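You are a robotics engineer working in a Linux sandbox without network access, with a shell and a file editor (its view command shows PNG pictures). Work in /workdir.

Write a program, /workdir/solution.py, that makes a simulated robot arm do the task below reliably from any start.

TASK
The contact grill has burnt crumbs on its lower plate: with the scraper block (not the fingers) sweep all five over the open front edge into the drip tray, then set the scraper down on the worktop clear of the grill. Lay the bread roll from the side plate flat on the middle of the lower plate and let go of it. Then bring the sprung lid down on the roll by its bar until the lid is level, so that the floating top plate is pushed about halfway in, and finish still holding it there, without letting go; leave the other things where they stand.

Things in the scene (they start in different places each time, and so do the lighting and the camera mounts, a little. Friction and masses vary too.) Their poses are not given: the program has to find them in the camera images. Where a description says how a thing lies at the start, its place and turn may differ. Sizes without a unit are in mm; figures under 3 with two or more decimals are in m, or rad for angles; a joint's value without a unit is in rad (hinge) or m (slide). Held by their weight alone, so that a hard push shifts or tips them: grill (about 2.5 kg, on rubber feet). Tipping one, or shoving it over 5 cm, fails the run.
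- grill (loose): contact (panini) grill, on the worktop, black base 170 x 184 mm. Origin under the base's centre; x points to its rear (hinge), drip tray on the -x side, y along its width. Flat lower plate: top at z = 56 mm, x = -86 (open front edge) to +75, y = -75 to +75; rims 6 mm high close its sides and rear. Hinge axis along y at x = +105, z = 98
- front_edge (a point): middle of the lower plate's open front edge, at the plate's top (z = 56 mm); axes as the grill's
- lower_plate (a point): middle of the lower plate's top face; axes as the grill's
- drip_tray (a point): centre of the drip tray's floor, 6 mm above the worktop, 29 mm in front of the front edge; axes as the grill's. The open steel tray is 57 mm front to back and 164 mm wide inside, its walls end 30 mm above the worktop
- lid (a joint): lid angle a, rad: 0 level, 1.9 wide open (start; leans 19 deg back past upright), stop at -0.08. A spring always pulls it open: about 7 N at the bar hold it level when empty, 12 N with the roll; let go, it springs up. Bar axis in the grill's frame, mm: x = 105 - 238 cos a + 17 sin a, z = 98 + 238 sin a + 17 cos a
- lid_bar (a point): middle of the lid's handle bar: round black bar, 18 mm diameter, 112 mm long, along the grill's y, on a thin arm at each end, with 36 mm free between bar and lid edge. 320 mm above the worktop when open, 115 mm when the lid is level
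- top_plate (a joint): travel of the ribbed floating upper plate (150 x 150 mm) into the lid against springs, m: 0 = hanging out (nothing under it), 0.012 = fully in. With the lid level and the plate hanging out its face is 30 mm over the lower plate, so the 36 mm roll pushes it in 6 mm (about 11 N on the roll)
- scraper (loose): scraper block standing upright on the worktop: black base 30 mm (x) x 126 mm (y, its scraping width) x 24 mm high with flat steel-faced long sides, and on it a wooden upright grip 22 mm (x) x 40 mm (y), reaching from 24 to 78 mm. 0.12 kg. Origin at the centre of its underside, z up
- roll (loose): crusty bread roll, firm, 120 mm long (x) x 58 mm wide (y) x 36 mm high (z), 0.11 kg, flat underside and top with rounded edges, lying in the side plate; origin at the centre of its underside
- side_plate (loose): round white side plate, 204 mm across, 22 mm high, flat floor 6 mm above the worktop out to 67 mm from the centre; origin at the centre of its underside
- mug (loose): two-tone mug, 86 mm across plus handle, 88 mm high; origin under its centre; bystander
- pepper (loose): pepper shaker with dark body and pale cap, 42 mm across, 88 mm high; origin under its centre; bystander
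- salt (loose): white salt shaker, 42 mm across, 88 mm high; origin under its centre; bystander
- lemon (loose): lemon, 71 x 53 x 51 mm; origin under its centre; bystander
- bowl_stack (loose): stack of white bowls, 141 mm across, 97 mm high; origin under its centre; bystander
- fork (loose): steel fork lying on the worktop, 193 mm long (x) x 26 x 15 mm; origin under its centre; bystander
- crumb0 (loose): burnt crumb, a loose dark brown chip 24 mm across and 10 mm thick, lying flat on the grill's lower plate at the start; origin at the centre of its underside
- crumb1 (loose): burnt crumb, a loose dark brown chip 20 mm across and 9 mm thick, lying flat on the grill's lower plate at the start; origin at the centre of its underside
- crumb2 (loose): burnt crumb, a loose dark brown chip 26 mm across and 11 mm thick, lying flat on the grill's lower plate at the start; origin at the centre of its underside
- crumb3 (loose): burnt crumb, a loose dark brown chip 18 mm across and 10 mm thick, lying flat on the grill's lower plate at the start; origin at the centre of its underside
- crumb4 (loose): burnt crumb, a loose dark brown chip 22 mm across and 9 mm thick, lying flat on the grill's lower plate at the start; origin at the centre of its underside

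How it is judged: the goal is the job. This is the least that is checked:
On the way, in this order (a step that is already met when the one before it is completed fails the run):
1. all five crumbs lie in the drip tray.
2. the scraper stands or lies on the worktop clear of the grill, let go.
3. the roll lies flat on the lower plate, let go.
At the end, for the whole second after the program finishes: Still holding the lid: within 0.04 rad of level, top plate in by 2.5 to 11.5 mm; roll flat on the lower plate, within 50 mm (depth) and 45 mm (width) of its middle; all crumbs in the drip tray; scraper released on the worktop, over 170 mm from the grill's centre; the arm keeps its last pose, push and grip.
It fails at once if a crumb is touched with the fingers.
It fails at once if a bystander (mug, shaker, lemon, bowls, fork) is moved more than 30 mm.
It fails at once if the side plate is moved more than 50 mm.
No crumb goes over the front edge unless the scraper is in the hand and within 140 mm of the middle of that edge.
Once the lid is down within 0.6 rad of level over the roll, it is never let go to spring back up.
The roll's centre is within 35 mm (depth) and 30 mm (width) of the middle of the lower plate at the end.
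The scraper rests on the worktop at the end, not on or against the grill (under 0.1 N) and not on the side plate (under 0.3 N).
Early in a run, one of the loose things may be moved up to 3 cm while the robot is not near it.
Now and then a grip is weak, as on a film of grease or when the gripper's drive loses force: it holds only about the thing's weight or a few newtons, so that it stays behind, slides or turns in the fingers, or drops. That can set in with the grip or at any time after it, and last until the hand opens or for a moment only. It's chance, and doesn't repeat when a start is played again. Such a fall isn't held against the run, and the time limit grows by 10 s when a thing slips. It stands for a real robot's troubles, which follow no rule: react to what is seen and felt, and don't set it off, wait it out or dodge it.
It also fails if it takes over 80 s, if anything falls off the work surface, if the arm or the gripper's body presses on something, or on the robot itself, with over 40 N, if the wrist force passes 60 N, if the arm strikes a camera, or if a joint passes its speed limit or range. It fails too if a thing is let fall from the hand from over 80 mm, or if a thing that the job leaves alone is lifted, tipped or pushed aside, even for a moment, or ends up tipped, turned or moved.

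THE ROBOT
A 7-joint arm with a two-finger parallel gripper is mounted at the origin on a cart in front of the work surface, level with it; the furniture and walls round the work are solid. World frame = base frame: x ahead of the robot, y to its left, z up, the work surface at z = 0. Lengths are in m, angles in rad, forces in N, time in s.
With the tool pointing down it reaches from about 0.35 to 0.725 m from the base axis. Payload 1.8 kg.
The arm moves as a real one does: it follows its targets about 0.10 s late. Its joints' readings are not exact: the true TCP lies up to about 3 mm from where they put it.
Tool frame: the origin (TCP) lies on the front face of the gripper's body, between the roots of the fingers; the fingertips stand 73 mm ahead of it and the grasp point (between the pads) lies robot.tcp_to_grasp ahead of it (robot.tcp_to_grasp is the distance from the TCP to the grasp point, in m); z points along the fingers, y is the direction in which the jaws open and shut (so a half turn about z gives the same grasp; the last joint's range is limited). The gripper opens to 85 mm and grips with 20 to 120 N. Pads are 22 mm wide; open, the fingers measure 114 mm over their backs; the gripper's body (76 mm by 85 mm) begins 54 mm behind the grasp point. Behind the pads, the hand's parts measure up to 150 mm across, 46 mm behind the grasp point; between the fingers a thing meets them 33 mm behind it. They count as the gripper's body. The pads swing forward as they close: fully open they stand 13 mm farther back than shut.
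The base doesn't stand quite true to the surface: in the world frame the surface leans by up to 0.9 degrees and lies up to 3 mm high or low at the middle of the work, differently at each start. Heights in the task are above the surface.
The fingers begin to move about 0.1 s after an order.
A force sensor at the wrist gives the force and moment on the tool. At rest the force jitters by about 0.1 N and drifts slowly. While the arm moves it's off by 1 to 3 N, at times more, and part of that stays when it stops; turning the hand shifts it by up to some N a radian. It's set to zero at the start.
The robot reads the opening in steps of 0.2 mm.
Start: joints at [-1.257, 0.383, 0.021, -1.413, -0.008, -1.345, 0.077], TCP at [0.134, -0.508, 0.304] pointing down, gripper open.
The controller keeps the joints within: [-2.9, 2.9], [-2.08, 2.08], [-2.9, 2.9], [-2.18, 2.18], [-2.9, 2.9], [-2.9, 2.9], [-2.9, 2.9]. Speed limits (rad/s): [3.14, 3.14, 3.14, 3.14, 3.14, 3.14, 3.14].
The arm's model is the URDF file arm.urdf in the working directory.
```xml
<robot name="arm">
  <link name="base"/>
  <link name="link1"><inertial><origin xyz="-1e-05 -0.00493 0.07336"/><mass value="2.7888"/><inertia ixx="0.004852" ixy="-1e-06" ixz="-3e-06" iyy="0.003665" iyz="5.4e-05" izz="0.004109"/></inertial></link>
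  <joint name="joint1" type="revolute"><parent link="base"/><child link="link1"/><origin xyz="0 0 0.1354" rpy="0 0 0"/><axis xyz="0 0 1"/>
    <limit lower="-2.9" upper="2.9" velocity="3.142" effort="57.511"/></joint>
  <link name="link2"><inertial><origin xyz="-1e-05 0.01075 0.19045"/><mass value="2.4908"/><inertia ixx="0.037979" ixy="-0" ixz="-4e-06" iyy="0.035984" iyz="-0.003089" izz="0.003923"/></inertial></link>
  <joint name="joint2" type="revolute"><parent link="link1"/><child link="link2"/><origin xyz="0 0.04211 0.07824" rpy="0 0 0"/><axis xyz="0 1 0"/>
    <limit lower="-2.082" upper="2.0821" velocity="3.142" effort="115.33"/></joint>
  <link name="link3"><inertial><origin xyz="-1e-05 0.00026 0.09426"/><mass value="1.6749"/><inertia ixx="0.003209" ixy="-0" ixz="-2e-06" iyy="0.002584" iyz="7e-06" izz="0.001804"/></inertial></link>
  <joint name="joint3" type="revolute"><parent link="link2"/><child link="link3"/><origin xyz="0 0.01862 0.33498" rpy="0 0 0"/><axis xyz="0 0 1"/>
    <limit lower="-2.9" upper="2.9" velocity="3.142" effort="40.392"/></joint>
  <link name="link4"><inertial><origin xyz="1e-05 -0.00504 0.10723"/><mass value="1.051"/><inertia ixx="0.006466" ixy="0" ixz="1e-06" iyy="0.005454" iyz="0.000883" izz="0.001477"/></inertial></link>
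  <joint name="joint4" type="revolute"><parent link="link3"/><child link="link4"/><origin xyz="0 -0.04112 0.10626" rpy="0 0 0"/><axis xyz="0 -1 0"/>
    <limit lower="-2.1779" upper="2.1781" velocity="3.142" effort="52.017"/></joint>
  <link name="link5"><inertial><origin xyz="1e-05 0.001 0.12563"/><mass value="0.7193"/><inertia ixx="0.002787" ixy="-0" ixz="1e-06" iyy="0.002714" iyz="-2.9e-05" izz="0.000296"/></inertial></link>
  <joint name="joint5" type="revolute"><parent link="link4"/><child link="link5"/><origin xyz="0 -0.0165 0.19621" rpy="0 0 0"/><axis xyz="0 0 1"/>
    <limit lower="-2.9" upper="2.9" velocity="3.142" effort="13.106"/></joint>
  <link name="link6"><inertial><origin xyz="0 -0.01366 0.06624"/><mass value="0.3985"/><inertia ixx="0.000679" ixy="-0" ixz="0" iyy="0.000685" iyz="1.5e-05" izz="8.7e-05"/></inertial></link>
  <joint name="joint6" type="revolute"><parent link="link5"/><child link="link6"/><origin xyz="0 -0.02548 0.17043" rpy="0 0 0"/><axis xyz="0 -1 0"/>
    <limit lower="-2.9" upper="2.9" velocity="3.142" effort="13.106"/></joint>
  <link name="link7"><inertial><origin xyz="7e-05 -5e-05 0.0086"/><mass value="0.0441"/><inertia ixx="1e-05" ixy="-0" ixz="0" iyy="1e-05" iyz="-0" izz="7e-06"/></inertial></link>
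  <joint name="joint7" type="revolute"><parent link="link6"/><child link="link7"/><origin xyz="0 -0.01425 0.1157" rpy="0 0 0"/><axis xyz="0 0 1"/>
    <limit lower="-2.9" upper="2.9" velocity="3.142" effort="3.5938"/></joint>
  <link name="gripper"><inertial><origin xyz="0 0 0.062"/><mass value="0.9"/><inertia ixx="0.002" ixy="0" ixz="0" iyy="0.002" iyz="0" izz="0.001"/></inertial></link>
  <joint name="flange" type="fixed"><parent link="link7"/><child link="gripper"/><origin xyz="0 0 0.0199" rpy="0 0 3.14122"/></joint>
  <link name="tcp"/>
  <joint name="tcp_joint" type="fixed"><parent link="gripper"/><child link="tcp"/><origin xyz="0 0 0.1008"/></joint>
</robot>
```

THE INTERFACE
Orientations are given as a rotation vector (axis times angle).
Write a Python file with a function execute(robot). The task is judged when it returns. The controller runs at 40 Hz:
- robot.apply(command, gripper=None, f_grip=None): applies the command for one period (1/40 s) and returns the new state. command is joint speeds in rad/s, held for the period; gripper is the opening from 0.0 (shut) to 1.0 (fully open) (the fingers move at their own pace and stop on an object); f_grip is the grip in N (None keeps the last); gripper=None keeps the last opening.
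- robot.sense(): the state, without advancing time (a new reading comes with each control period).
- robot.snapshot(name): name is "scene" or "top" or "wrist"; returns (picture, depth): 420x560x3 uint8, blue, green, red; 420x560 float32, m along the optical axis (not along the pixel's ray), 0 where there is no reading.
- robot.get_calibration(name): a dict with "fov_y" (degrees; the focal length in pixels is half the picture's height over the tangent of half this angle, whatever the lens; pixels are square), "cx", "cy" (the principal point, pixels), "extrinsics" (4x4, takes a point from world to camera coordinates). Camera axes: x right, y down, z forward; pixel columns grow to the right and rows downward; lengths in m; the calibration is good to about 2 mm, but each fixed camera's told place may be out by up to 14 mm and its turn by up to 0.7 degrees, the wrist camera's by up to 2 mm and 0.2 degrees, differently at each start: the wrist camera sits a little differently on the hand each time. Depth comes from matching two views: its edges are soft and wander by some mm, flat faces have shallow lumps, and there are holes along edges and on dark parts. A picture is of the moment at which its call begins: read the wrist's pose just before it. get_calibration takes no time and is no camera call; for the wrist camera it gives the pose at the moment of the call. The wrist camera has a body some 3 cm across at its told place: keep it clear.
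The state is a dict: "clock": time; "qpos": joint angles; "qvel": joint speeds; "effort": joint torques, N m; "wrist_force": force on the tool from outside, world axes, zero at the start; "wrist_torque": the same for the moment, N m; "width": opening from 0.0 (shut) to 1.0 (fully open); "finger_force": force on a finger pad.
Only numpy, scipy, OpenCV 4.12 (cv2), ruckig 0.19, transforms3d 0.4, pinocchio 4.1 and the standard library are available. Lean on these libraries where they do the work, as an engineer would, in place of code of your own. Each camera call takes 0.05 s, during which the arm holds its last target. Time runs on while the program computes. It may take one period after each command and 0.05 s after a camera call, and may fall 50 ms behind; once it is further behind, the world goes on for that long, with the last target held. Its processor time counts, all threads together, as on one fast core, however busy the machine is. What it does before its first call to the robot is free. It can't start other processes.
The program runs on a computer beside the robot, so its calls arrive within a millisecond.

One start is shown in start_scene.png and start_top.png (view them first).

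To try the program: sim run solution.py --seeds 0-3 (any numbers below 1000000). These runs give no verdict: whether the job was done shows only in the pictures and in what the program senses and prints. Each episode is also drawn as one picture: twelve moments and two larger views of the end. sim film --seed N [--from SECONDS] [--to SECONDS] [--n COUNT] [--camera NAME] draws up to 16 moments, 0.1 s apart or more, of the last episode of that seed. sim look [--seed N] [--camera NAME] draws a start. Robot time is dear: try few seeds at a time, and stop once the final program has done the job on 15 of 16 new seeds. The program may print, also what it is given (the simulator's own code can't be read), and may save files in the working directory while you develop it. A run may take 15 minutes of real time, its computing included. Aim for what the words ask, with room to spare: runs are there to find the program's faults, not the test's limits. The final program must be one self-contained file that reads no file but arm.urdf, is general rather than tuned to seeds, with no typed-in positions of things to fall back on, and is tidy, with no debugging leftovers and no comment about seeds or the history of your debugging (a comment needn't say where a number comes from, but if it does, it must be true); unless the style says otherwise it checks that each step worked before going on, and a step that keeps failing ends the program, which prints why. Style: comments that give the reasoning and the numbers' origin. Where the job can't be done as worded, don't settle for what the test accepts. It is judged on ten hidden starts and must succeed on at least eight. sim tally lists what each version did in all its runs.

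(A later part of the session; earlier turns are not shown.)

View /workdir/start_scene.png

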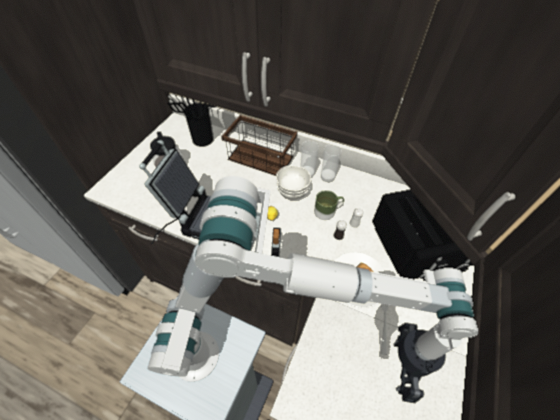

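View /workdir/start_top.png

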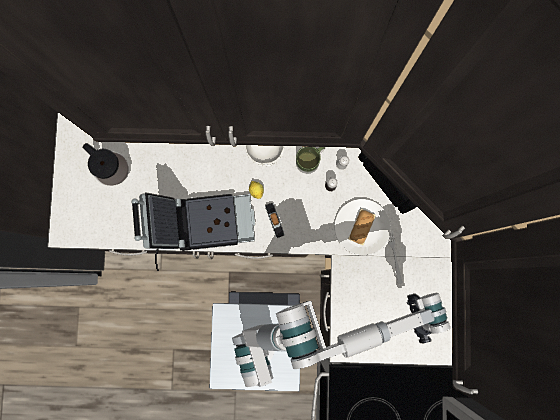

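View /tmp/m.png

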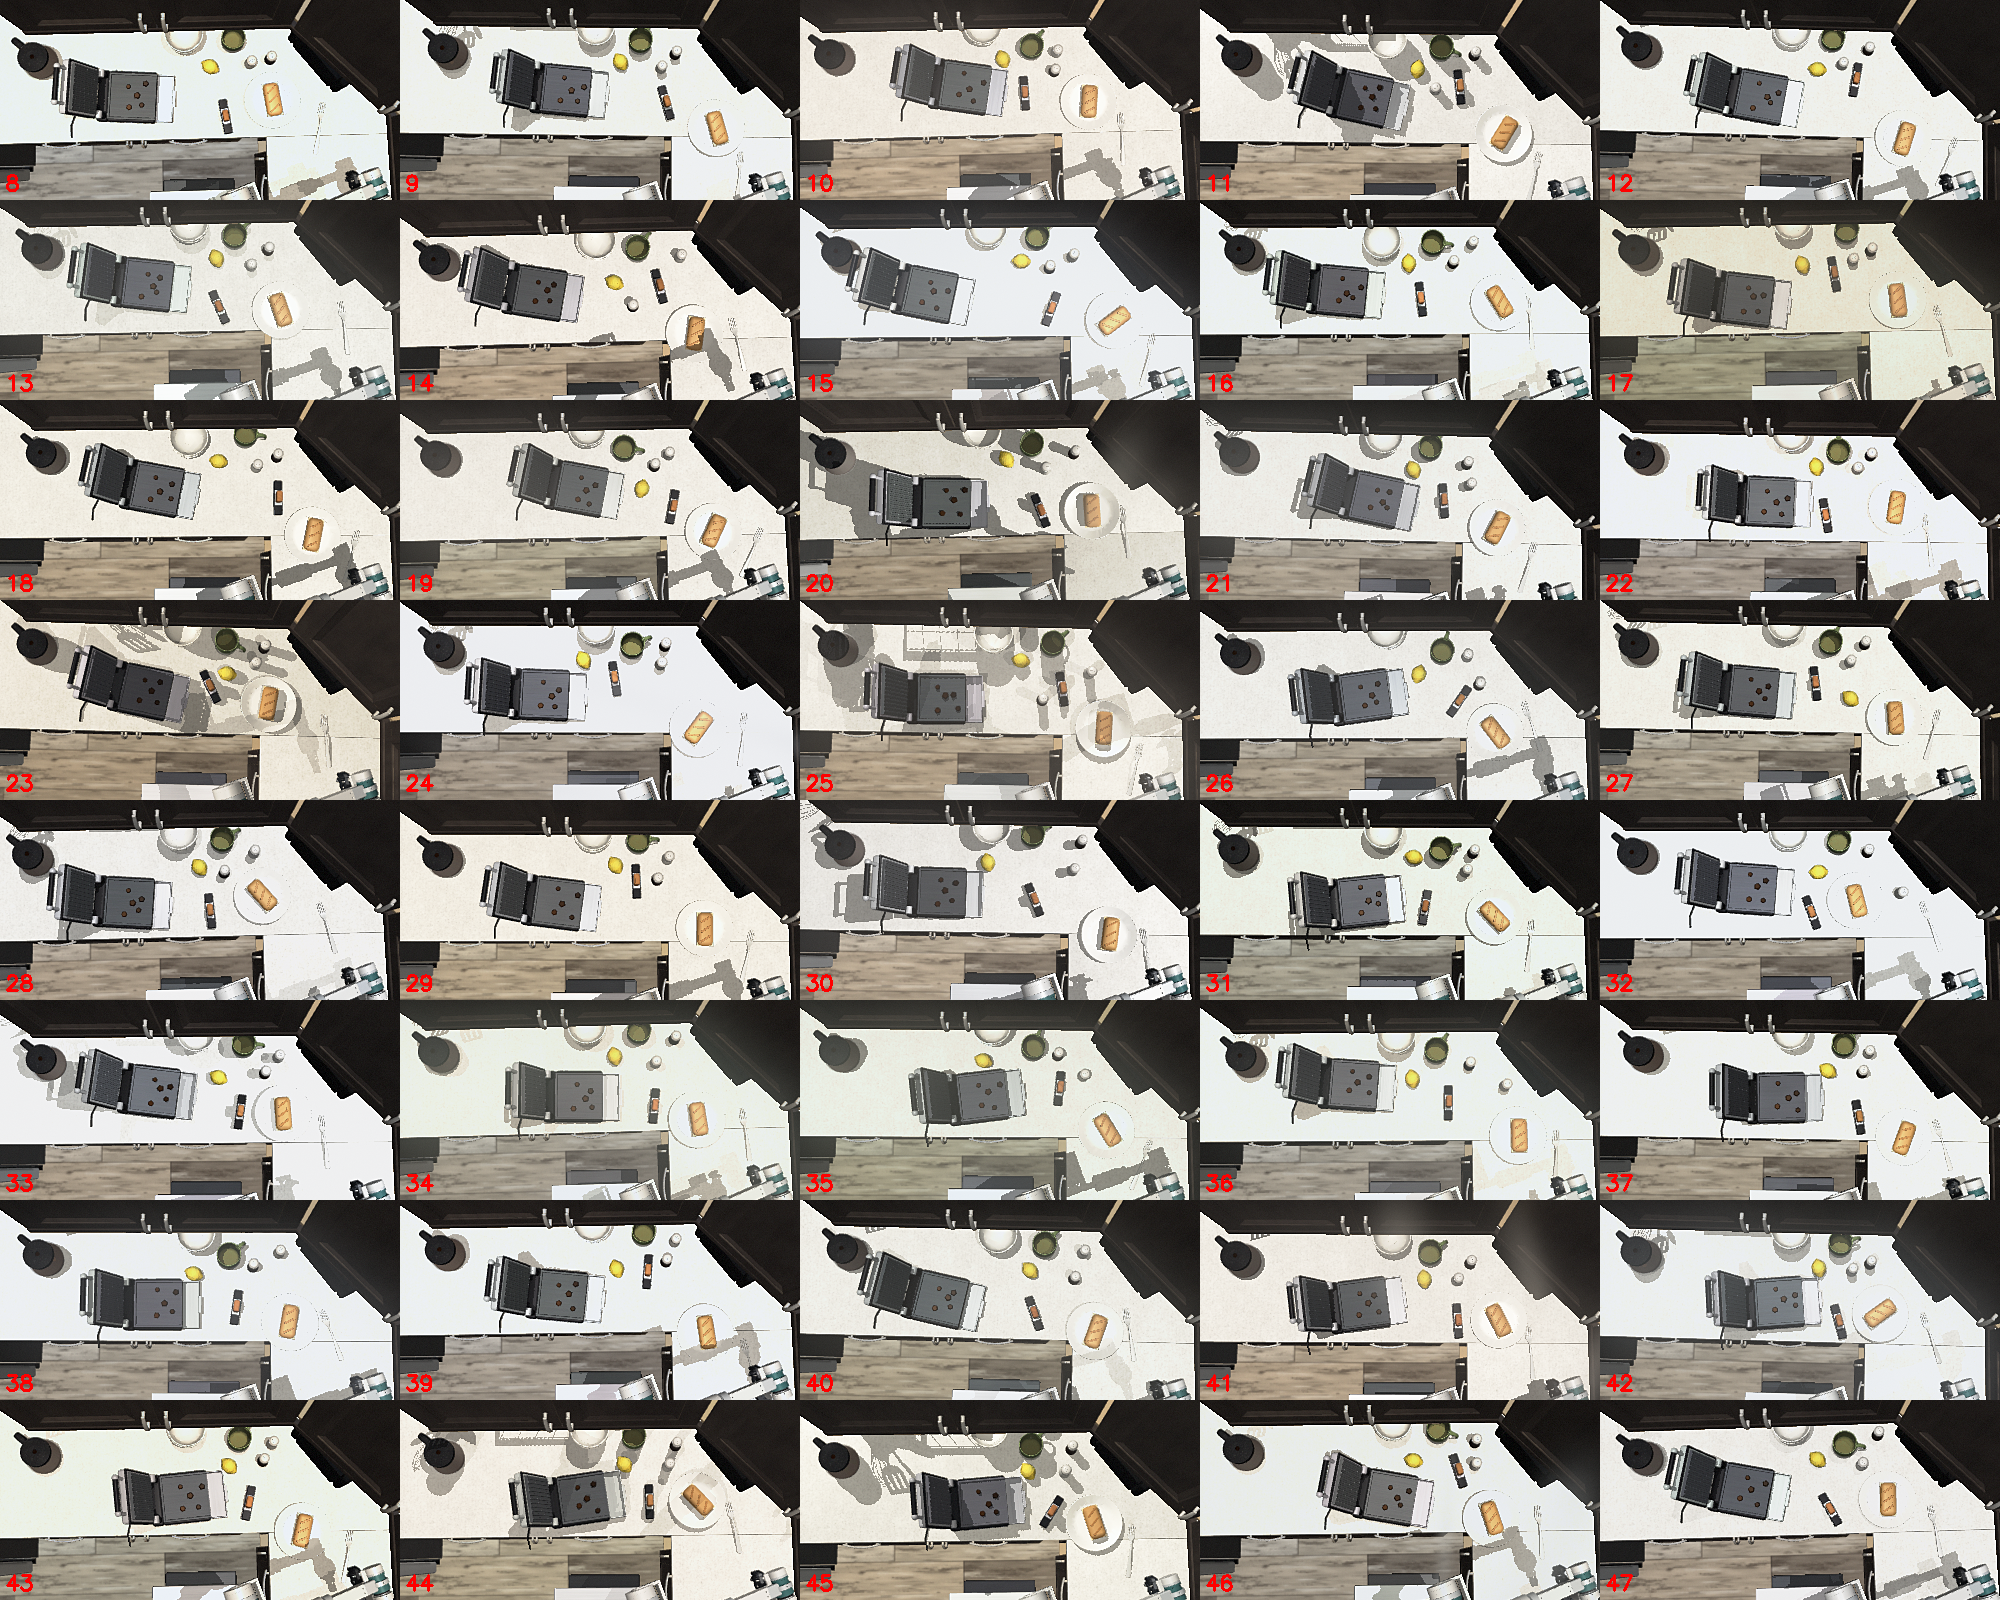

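```bash
cd /workdir; cat > dev/rec.py <<'E'

# ---- development recorder ----
import pickle as _pk
_execute = execute
class _Rec:
    def __init__(s, r): s.r=r; s.tcp_to_grasp=r.tcp_to_grasp; s.shots=[]; s.log=[]
    def sense(s): return s.r.sense()
    def get_calibration(s,n): return s.r.get_calibration(n)
    def apply(s,c,gripper=None,f_grip=None):
        st=s.r.apply(c,gripper=gripper,f_grip=f_grip); s.log.append((np.array(c),st)); return st
    def snapshot(s,n):
        c=s.r.get_calibration(n); st=s.r.sense(); im,d=s.r.snapshot(n); s.shots.append((n,c,im,d,st)); return im,d
def execute(robot):
    r=_Rec(robot)
    try: _execute(r)
    finally:
        name='dev/rec_%d.pkl'%int(r.shots[0][2].sum()%100000); print(name)
        _pk.dump((r.shots,r.log),open(name,'wb'))
E
cat > dev/p2.py <<'E'
import numpy as np, cv2, pinocchio as pin
from scipy.spatial.transform import Rotation as Rot
from scipy.interpolate import CubicSpline
M=pin.buildModelFromUrdf('arm.urdf');D=M.createData();F=M.getFrameId('tcp')
def fk(q):
    pin.framesForwardKinematics(M,D,q);return D.oMf[F].translation.copy(),D.oMf[F].rotation.copy()
def ik(p,R,q):
    q=q.copy()
    for _ in range(30):
        a,B=fk(q);e=np.r_[p-a,pin.log3(R@B.T)]
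        if np.abs(e).max()<1e-5:break
        J=pin.computeFrameJacobian(M,D,q,F,pin.LOCAL_WORLD_ALIGNED).copy();J[:,2]=0
        q+=J.T@np.linalg.solve(J@J.T+1e-5*np.eye(6),e)
    return q
def down(a):return np.array([[np.cos(a),np.sin(a),0],[np.sin(a),-np.cos(a),0],[0,0,-1]])
def cloud(c,dep):
    f=210/np.tan(np.radians(c['fov_y'])/2); v,u=np.mgrid[:420,:560]
    P=np.stack([(u-c['cx'])/f*dep,(v-c['cy'])/f*dep,dep],-1); T=np.linalg.inv(c['extrinsics'])
    return P@T[:3,:3].T+T[:3,3]
def blobs(m):
    n,l,s,_=cv2.connectedComponentsWithStats(m.astype('uint8'));return [l==i+1 for i in np.argsort(-s[1:,4])[:6]]
def execute(robot):
    q=robot.sense()['qpos'].copy()
    def move(p,R,T):
        nonlocal q
        a,B=fk(q);w=pin.log3(R@B.T);S=np.linspace(0,1,20);Q=[q]
        for s in S[1:]:Q.append(ik(a+(p-a)*s,pin.exp3(w*s)@B,Q[-1]))
        c=CubicSpline(S,Q);n=int(T*40)
        for t in np.arange(1,n+1)/n:
            x=c(t**3*(10-15*t+6*t*t));robot.apply((x-q)*40);q=x
        for _ in range(14):s=robot.apply(np.zeros(7))
        print(q.round(2),(fk(s['qpos'])[0]-p).round(4),s['wrist_force'].round(1))
    c=robot.get_calibration('top');im,d=robot.snapshot('top');P=cloud(c,d);h=cv2.cvtColor(im,cv2.COLOR_BGR2HSV)
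    robot.snapshot('scene')
    k=(d>0)&(abs(P[...,2])<.04)&(h[...,2]>130);A=np.c_[P[k][:,:2],np.ones(k.sum())];co=np.linalg.lstsq(A,P[k][:,2])[0]
    z=P[...,2]-P[...,:2]@co[:2]-co[2];near=(d>0)&(np.hypot(P[...,0],P[...,1])<.68)&(P[...,0]>.15)
    g=P[blobs(near&(z>.035)&(z<.08)&(h[...,2]<150))[0]].mean(0)
    l=P[(z>.2)&(z<.33)&(np.linalg.norm(P[...,:2]-g[:2],axis=-1)<.25)&(P[...,0]<.6)].mean(0);ya=np.arctan2(*(l-g)[1::-1])
    b=blobs(near&(z>.015)&(z<.1)&(h[...,0]>5)&(h[...,0]<22)&(h[...,1]>90)&(np.linalg.norm(P[...,:2]-g[:2],axis=-1)>.12))
    r,s=P[b[0]].mean(0),P[b[1]].mean(0);print(g,ya,r,s)
    move(np.r_[r[:2],.22],down(-.5),1.5);robot.snapshot('wrist')
    move(np.r_[min(s[0],.48),s[1],.23],down(-1.57),1.5);robot.snapshot('wrist');robot.snapshot('top');robot.snapshot('scene')
    move(np.r_[g[:2],.26],down(ya-np.pi),1.5);robot.snapshot('wrist')
    for w in(.5,.2):
        for _ in range(24):st=robot.apply(np.zeros(7),gripper=w);print(round(st['width'],2),end=' ')
        robot.snapshot('wrist')
E
cat dev/p2.py dev/rec.py > dev/run.py; sim run dev/run.py --seeds 4; sim run dev/run.py --seeds 25
```

```text
seed 4: ran (8.5 s)
  peaks (forces smoothed over 0.04 s; joint_speed as a share of its limit): {'wrist_N': 1.61, 'joint_speed': 0.57}
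  printed:
    [0.45631164 0.22724236 0.04993585] 1.335703601563479 [ 0.30859609 -0.37853531  0.03449879] [ 0.55857182 -0.27736214  0.04516081]
    [-0.83  0.37  0.03 -1.68 -0.01 -1.09 -0.3 ] [-0.0037 -0.0043  0.002 ] [ 0.  -0.1  0.6]
    [-0.47  0.5   0.03 -1.45 -0.01 -1.2   1.12] [-0.0014 -0.004   0.0015] [-0.1  0.3  0.1]
    [ 0.52  0.38  0.03 -1.55 -0.01 -1.22  2.35] [ 0.0017 -0.0016  0.002 ] [-0.3  0.4  0. ]
    1.0 1.0 1.0 1.0 0.97 0.93 0.9 0.86 0.82 0.78 0.73 0.69 0.65 0.6 0.56 0.52 0.5 0.5 0.5 0.5 0.5 0.5 0.5 0.5 0.5 0.5 0.5 0.5 0.47 0.43 0.39 0.34 0.3 0.26 0.21 0.2 0.2 0.2 0.2 0.2 0.2 0.2 0.2 0.2 0.2 0.2 0.2 0.2 dev/rec_12080.pkl
seed 4 drawn, picture: /workdir/pics/film_2_4.png
1 run
seed 25: ran (8.5 s)
  peaks (forces smoothed over 0.04 s; joint_speed as a share of its limit): {'wrist_N': 1.68, 'joint_speed': 0.58}
  printed:
    [0.4376443  0.17900292 0.04636012] 1.5553827013583288 [ 0.34840714 -0.41621932  0.03589758] [ 0.48771685 -0.26669838  0.05416434]
    [-0.82  0.48  0.03 -1.5  -0.01 -1.16 -0.3 ] [-0.0039 -0.0047  0.002 ] [0.4 0.4 0.8]
    [-0.46  0.49  0.03 -1.47 -0.01 -1.19  1.14] [-0.002  -0.0055  0.0021] [-0.5 -0.4  0.1]
    [ 0.45  0.3   0.03 -1.66 -0.01 -1.18  2.06] [ 0.0012 -0.0017  0.0018] [-0.1  0.4 -0.2]
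    1.0 1.0 1.0 1.0 0.97 0.93 0.9 0.86 0.82 0.78 0.73 0.69 0.65 0.6 0.56 0.52 0.5 0.5 0.5 0.5 0.5 0.5 0.5 0.5 0.5 0.5 0.5 0.5 0.47 0.43 0.39 0.34 0.3 0.26 0.21 0.2 0.2 0.2 0.2 0.2 0.2 0.2 0.2 0.2 0.2 0.2 0.2 0.2 dev/rec_15429.pkl
seed 25 drawn, picture: /workdir/pics/film_3_25.png
1 run
```

```bash
cd /workdir; cat > dev/v2.py <<'E'
import sys;sys.path.insert(0,'dev')
from p2 import *
import pickle
rows=[]
for f in('12080','15429'):
    shots,log=pickle.load(open(f'dev/rec_{f}.pkl','rb'))
    W=[s for s in shots if s[0]=='wrist'][:3]
    rows.append(np.hstack([s[2] for s in W]));r=[]
    for n,c,im,d,st in W:
        P=cloud(c,d);a=cv2.applyColorMap(np.clip((P[...,2]+.01)/.1*255,0,255).astype('uint8'),cv2.COLORMAP_TURBO);a[d==0]=0;r.append(a)
        k=(d>0)&(abs(P[...,2])<.012)
        for t in(.004,.003,.002,.002):
            A=np.c_[P[k][:,:2]-[.45,0],np.ones(k.sum())];co=np.linalg.lstsq(A,P[k][:,2])[0];e=P[...,2]-(P[...,:2]-[.45,0])@co[:2]-co[2];k=(d>0)&(abs(e)<t)
        print(co.round(4),e[k].std())
    rows.append(np.hstack(r))
    q=shots[0][4]['qpos']+np.cumsum([l[0] for l in log],0)/40
    for i in list(range(56,76,3))+list(range(130,150,6))+list(range(206,270,8)):print(i,log[i][1]['clock'],((log[i][1]['qpos']-q[i])*1000).round(1))
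cv2.imwrite('/tmp/m.png',np.vstack(rows))
cv2.imwrite('/tmp/m2.png',cv2.resize(np.hstack([shots[4][2][100:400,150:500],shots[5][2][50:350,120:470]]),None,fx=2.5,fy=2.5,interpolation=cv2.INTER_CUBIC))
E
python3 dev/v2.py
```

View /tmp/m.png

View /tmp/m2.png

```text
[-0.0122 -0.0051 -0.0023] 0.0007208099657261348
[-0.0096 -0.0055 -0.0018] 0.0007100477950621458
[-0.0055 -0.0043 -0.0007] 0.0007357449326279186
56 1.525 [  1.   -4.6  -3.7   4.8 -10.4  -4.8   2.1]
59 1.6 [ 3.5 -2.6 -3.6  4.  -9.7 -2.9 -0.4]
62 1.675 [  3.8  -1.5  -3.9   3.7 -10.9  -2.1  -1. ]
65 1.75 [  2.6  -1.   -4.6   3.8 -11.6  -1.9  -1. ]
68 1.825 [  0.3  -0.6  -4.8   3.7 -11.9  -2.   -1. ]
71 1.9 [ -1.4  -0.3  -5.4   3.7 -13.6  -2.2  -1. ]
74 2.025 [ -0.6  -0.3  -5.3   3.7 -11.4  -2.6  -1.1]
130 3.425 [ 2.2 -2.  -5.  -7.6 -8.2  4.6 -6.7]
136 3.575 [  4.5   0.1  -5.2  -0.8 -10.7   0.8   5. ]
142 3.725 [  3.4   0.1  -5.2   1.8 -11.3  -0.6   4.7]
148 4.025 [ -0.6   0.1  -5.3   3.4 -12.1  -1.8   1.5]
206 5.475 [ 3.3 -5.  -4.3 -3.1 -6.9  1.1 -7.7]
214 5.675 [  4.9  -1.2  -4.8   2.5 -11.7  -1.6   0. ]
222 5.925 [  4.1  -0.2  -4.8   3.4 -12.   -1.7   0.2]
230 6.125 [  3.   -0.1  -4.8   3.6 -11.9  -1.8   0.2]
238 6.325 [  2.6  -0.   -4.8   3.7 -11.8  -1.8   0.2]
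246 6.575 [  2.6  -0.   -4.8   3.7 -11.8  -1.8   0.2]
254 6.775 [  2.5  -0.   -4.8   3.7 -11.7  -1.8   0.2]
262 6.975 [  2.6  -0.1  -4.8   3.7 -11.8  -1.8   0.2]
[-0.0122 -0.0066 -0.0007] 0.0007149971903493892
[-0.0107 -0.0095 -0.0011] 0.0007098640002966408
[-0.0073 -0.0083  0.0012] 0.0007373656407537457
56 1.525 [ 1.3 -5.4 -3.2 -1.2 -6.6 -2.1  1.2]
59 1.6 [  3.3  -2.7  -3.6   0.9 -10.2  -0.2  -1.6]
62 1.675 [  3.3  -1.5  -4.2   2.  -10.   -0.2  -2.4]
65 1.75 [  2.2  -1.   -4.5   2.6 -10.2  -0.2  -2.4]
68 1.825 [  0.   -0.7  -4.7   3.  -10.2  -0.2  -2.4]
71 1.9 [ -1.7  -0.4  -5.5   3.1 -12.8  -0.5  -2.4]
74 2.025 [ -0.9  -0.3  -5.4   3.3 -10.2  -1.7  -2.5]
130 3.425 [ 2.  -1.2 -5.3  1.7 -9.1 -1.4 -8.4]
136 3.575 [ 4.8 -0.3 -5.4  3.5 -9.5 -1.7  3.8]
142 3.725 [  2.2  -0.1  -5.5   3.7 -10.3  -1.8   3.5]
148 4.025 [  0.8  -0.   -5.4   3.8 -10.3  -2.7   0.3]
206 5.475 [ 3.3 -4.7 -4.  -1.9 -6.1  3.6 -7.4]
214 5.675 [  5.3  -1.3  -4.3   2.4 -10.2  -0.1  -1.2]
222 5.925 [  3.9  -0.3  -4.3   3.3 -10.2  -4.7  -1.1]
230 6.125 [  2.9  -0.1  -4.4   3.6 -10.2  -5.2  -1.1]
238 6.325 [  2.7  -0.1  -4.3   3.7 -10.2  -5.2  -1.1]
246 6.575 [  2.6  -0.1  -4.7   3.7 -10.5  -5.1  -1.1]
254 6.775 [  2.6  -0.1  -4.9   3.7 -10.4  -5.2  -1.1]
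262 6.975 [  2.6  -0.1  -4.9   3.6 -10.4  -5.1  -1.1]
```

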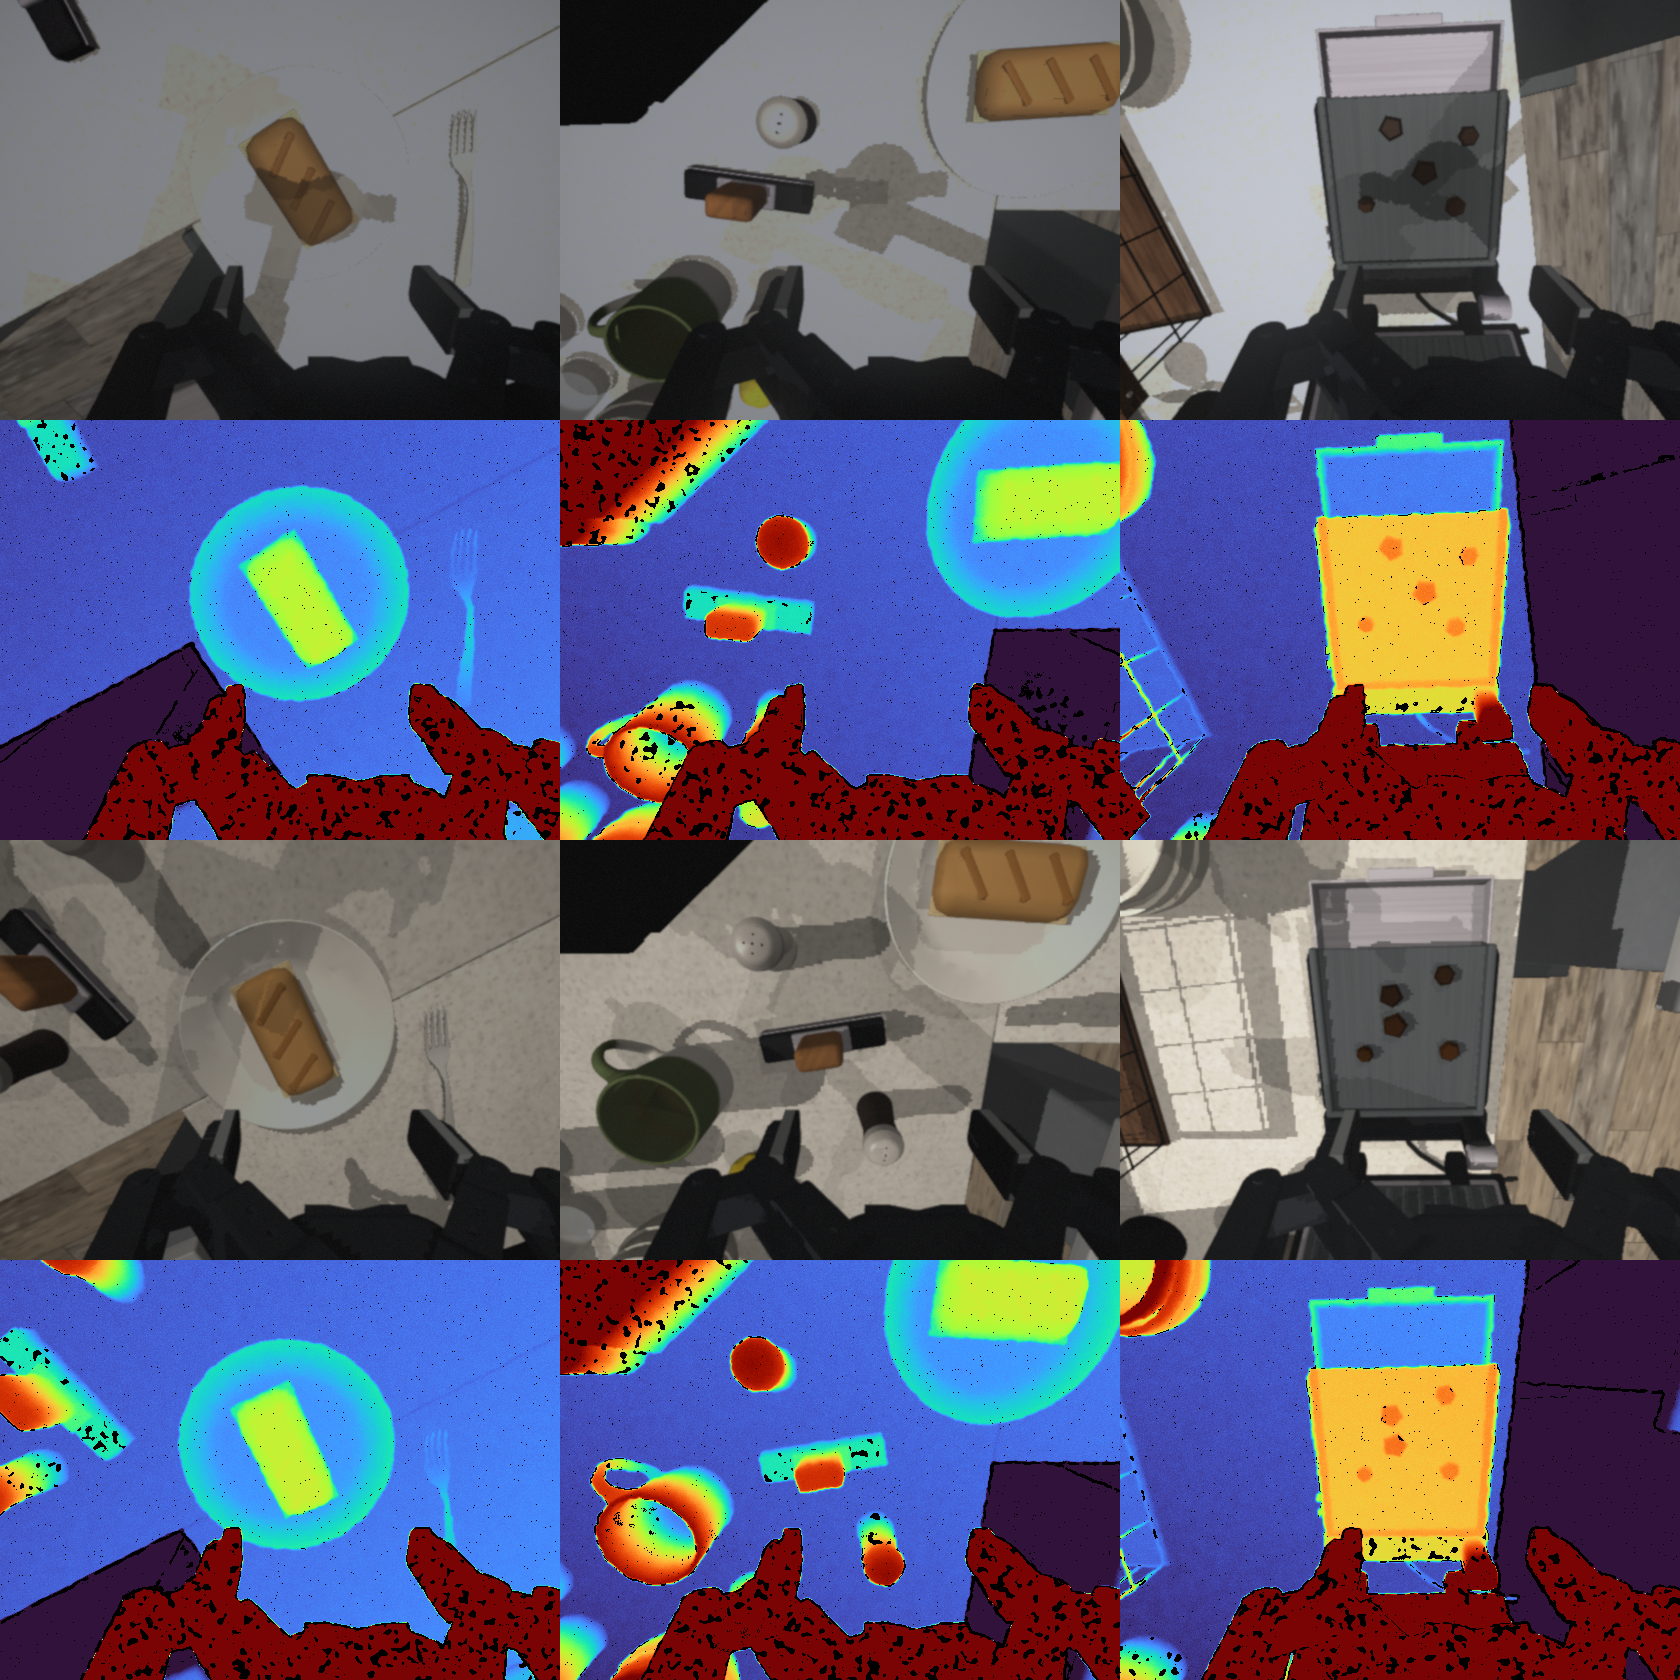

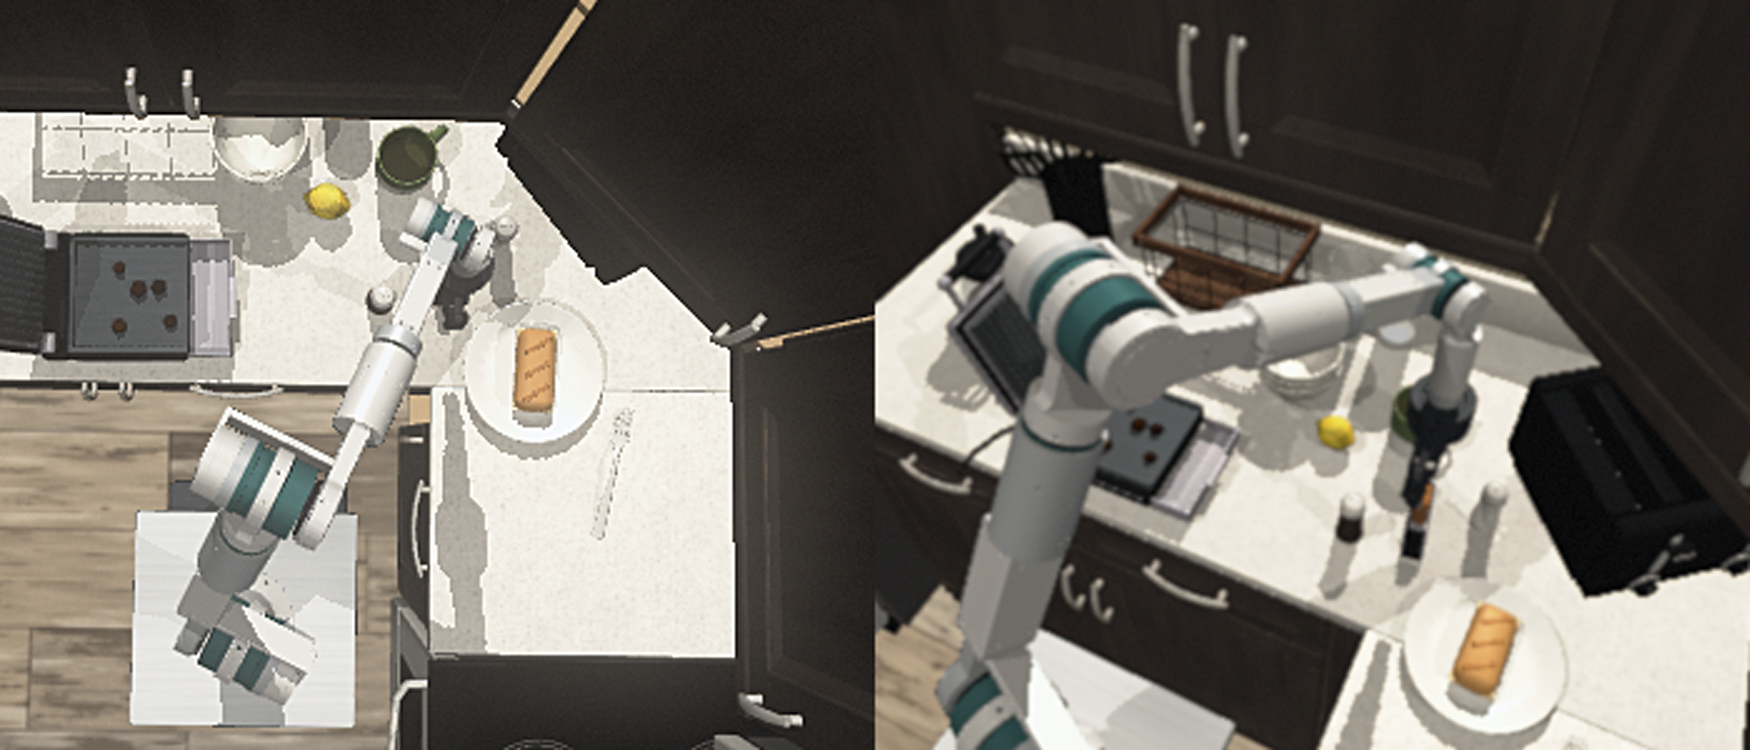

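```bash
cd /workdir; cat > dev/v3.py <<'E'
import sys;sys.path.insert(0,'dev')
from p2 import *
import pickle
np.set_printoptions(suppress=True,linewidth=200)
for f in('12080','15429'):
    shots,log=pickle.load(open(f'dev/rec_{f}.pkl','rb'))
    W=[s for s in shots if s[0]=='wrist']
    for n,c,im,d,st in W[:3]:
        p,R=fk(st['qpos']);print((R.T@(np.linalg.inv(c['extrinsics'])[:3,3]-p)).round(4))
    q=shots[0][4]['qpos']+np.cumsum([l[0] for l in log],0)/40;m=np.array([l[1]['qpos'] for l in log])
    for k in range(1,7):print(k,((m[k:]-q[:-k]).std(0)*1000).round(1))
    n,c,im,d,st=W[2];P=cloud(c,d);h=cv2.cvtColor(im,cv2.COLOR_BGR2HSV)
    b=blobs((d>0)&(P[...,2]>.051)&(P[...,2]<.07))[0];b[255:]=0;r=cv2.minAreaRect(P[b][:,:2].astype('f'));print(r)
    a=np.radians(r[2]);a=a if a>.8 else a+np.pi/2;L=(P[...,:2]-r[0])@np.array([[np.cos(a),-np.sin(a)],[np.sin(a),np.cos(a)]])
    for sg in(1,-1):print([(y,round(1000*np.median(P[...,2][(abs(L[...,0])<.05)&(abs(sg*L[...,1]-y/1000)<.001)&(d>.2)]))) for y in range(70,96,2)])
    k=b&(P[...,2]>.061)&(abs(L[...,1])<.06);print('crumb',np.percentile(h[k],[10,50,90],axis=0).tolist())
    n,c,im,d,st=W[0];P=cloud(c,d);h=cv2.cvtColor(im,cv2.COLOR_BGR2HSV)
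    b=blobs((d>0)&(P[...,2]>.027)&(P[...,2]<.05))[0];r=cv2.minAreaRect(P[b][:,:2].astype('f'));print('roll',r,np.percentile(h[b],[10,50,90],axis=0).tolist())
    a=np.radians(r[2])+(np.pi/2 if r[1][0]<r[1][1] else 0);L=(P[...,:2]-r[0])@np.array([[np.cos(a),-np.sin(a)],[np.sin(a),np.cos(a)]])
    for ax,w in((0,70),(1,38)):print([(y,round(1000*np.median(P[...,2][(abs(L[...,1-ax])<.015)&(abs(L[...,ax]-y/1000)<.003)&(d>.2)]))) for y in range(-w,w,4)])
    n,c,im,d,st=W[1];P=cloud(c,d);h=cv2.cvtColor(im,cv2.COLOR_BGR2HSV);k=(P[...,2]>.07)&(d>.2);k[:185]=0;k[235:]=0;k[:,:140]=0;print('grip',np.percentile(h[k],[10,50,90],axis=0).tolist(),P[k].mean(0))
E
python3 dev/v3.py
```

```text
[ 0.0809 -0.0239 -0.0692]
[ 0.0809 -0.0239 -0.0692]
[ 0.0809 -0.0239 -0.0692]
1 [21.4  8.9  1.2 15.   3.3  7.1 39.3]
2 [12.8  6.   1.2 10.2  3.2  4.5 23.3]
3 [4.5 3.3 1.1 5.5 3.  2.2 7.7]
4 [5.3 1.7 1.1 2.6 2.9 2.1 9.6]
5 [13.7  3.7  1.1  5.8  2.7  4.4 25.4]
6 [22.4  6.5  1.  10.5  2.6  7.1 41.6]
((0.4652066230773926, 0.20282359421253204), (0.15974535048007965, 0.1729482114315033), 79.09833526611328)
[(70, 55), (72, 55), (74, 56), (76, 60), (78, 61), (80, 61), (82, 60), (84, 56), (86, 51), (88, 47), (90, 42), (92, 39), (94, 34)]
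[(70, 55), (72, 55), (74, 55), (76, 59), (78, 60), (80, 60), (82, 60), (84, 56), (86, 50), (88, 46), (90, 43), (92, 38), (94, 33)]
crumb [[8.0, 48.0, 31.0], [11.0, 76.0, 39.0], [14.0, 96.0, 62.0]]
roll ((0.32093843817710876, -0.390910267829895), (0.12215343862771988, 0.0580102913081646), 3.712538957595825) [[14.0, 115.0, 71.0], [15.0, 129.0, 89.0], [16.0, 138.0, 120.0]]
[(-70, 11), (-66, 15), (-62, 23), (-58, 33), (-54, 40), (-50, 42), (-46, 43), (-42, 44), (-38, 45), (-34, 45), (-30, 45), (-26, 45), (-22, 44), (-18, 44), (-14, 44), (-10, 44), (-6, 44), (-2, 44), (2, 44), (6, 44), (10, 44), (14, 44), (18, 43), (22, 44), (26, 44), (30, 44), (34, 44), (38, 44), (42, 44), (46, 43), (50, 41), (54, 40), (58, 35), (62, 16), (66, 7)]
[(-38, 8), (-34, 8), (-30, 18), (-26, 36), (-22, 40), (-18, 42), (-14, 44), (-10, 44), (-6, 44), (-2, 44), (2, 44), (6, 44), (10, 44), (14, 44), (18, 42), (22, 40), (26, 36), (30, 21), (34, 8)]
grip [[12.0, 126.0, 66.0], [13.0, 145.0, 105.0], [13.0, 151.0, 122.0]] [ 0.59013179 -0.29413061  0.07552281]
[ 0.0809 -0.0239 -0.0692]
[ 0.0809 -0.0239 -0.0692]
[ 0.0809 -0.024  -0.0692]
1 [19.6  9.2  1.2 10.3  3.3  5.2 35.8]
2 [11.7  6.5  1.2  7.   3.1  3.6 21.1]
3 [4.1 4.  1.2 4.  3.  2.5 6.7]
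4 [5.1 2.4 1.1 2.6 2.8 2.7 9.1]
5 [12.9  3.4  1.1  4.7  2.7  4.1 23.7]
6 [20.9  5.8  1.   7.9  2.5  5.8 38.5]
((0.4588050842285156, 0.16108301281929016), (0.17300201952457428, 0.14775171875953674), 0.8956087827682495)
[(70, 56), (72, 57), (74, 59), (76, 62), (78, 63), (80, 62), (82, 59), (84, 54), (86, 50), (88, 46), (90, 41), (92, 36), (94, 31)]
[(70, 56), (72, 56), (74, 56), (76, 59), (78, 61), (80, 61), (82, 60), (84, 57), (86, 52), (88, 47), (90, 43), (92, 37), (94, 33)]
crumb [[10.0, 91.0, 35.0], [12.0, 150.0, 44.0], [14.0, 177.0, 59.0]]
roll ((0.35876524448394775, -0.4129786491394043), (0.058795031160116196, 0.12219531089067459), 87.17124938964844) [[15.0, 143.0, 86.0], [16.0, 148.0, 107.0], [16.0, 161.0, 122.0]]
[(-70, 10), (-66, 9), (-62, 13), (-58, 36), (-54, 41), (-50, 43), (-46, 44), (-42, 45), (-38, 45), (-34, 45), (-30, 45), (-26, 45), (-22, 45), (-18, 45), (-14, 45), (-10, 45), (-6, 46), (-2, 46), (2, 46), (6, 46), (10, 46), (14, 46), (18, 46), (22, 46), (26, 46), (30, 46), (34, 46), (38, 46), (42, 46), (46, 44), (50, 43), (54, 40), (58, 34), (62, 23), (66, 17)]
[(-38, 9), (-34, 9), (-30, 22), (-26, 38), (-22, 42), (-18, 43), (-14, 45), (-10, 46), (-6, 46), (-2, 46), (2, 46), (6, 46), (10, 46), (14, 45), (18, 43), (22, 42), (26, 38), (30, 19), (34, 10)]
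grip [[13.0, 145.0, 67.0], [14.0, 153.0, 103.0], [14.0, 156.0, 111.0]] [ 0.51731356 -0.2771376   0.07699469]
```

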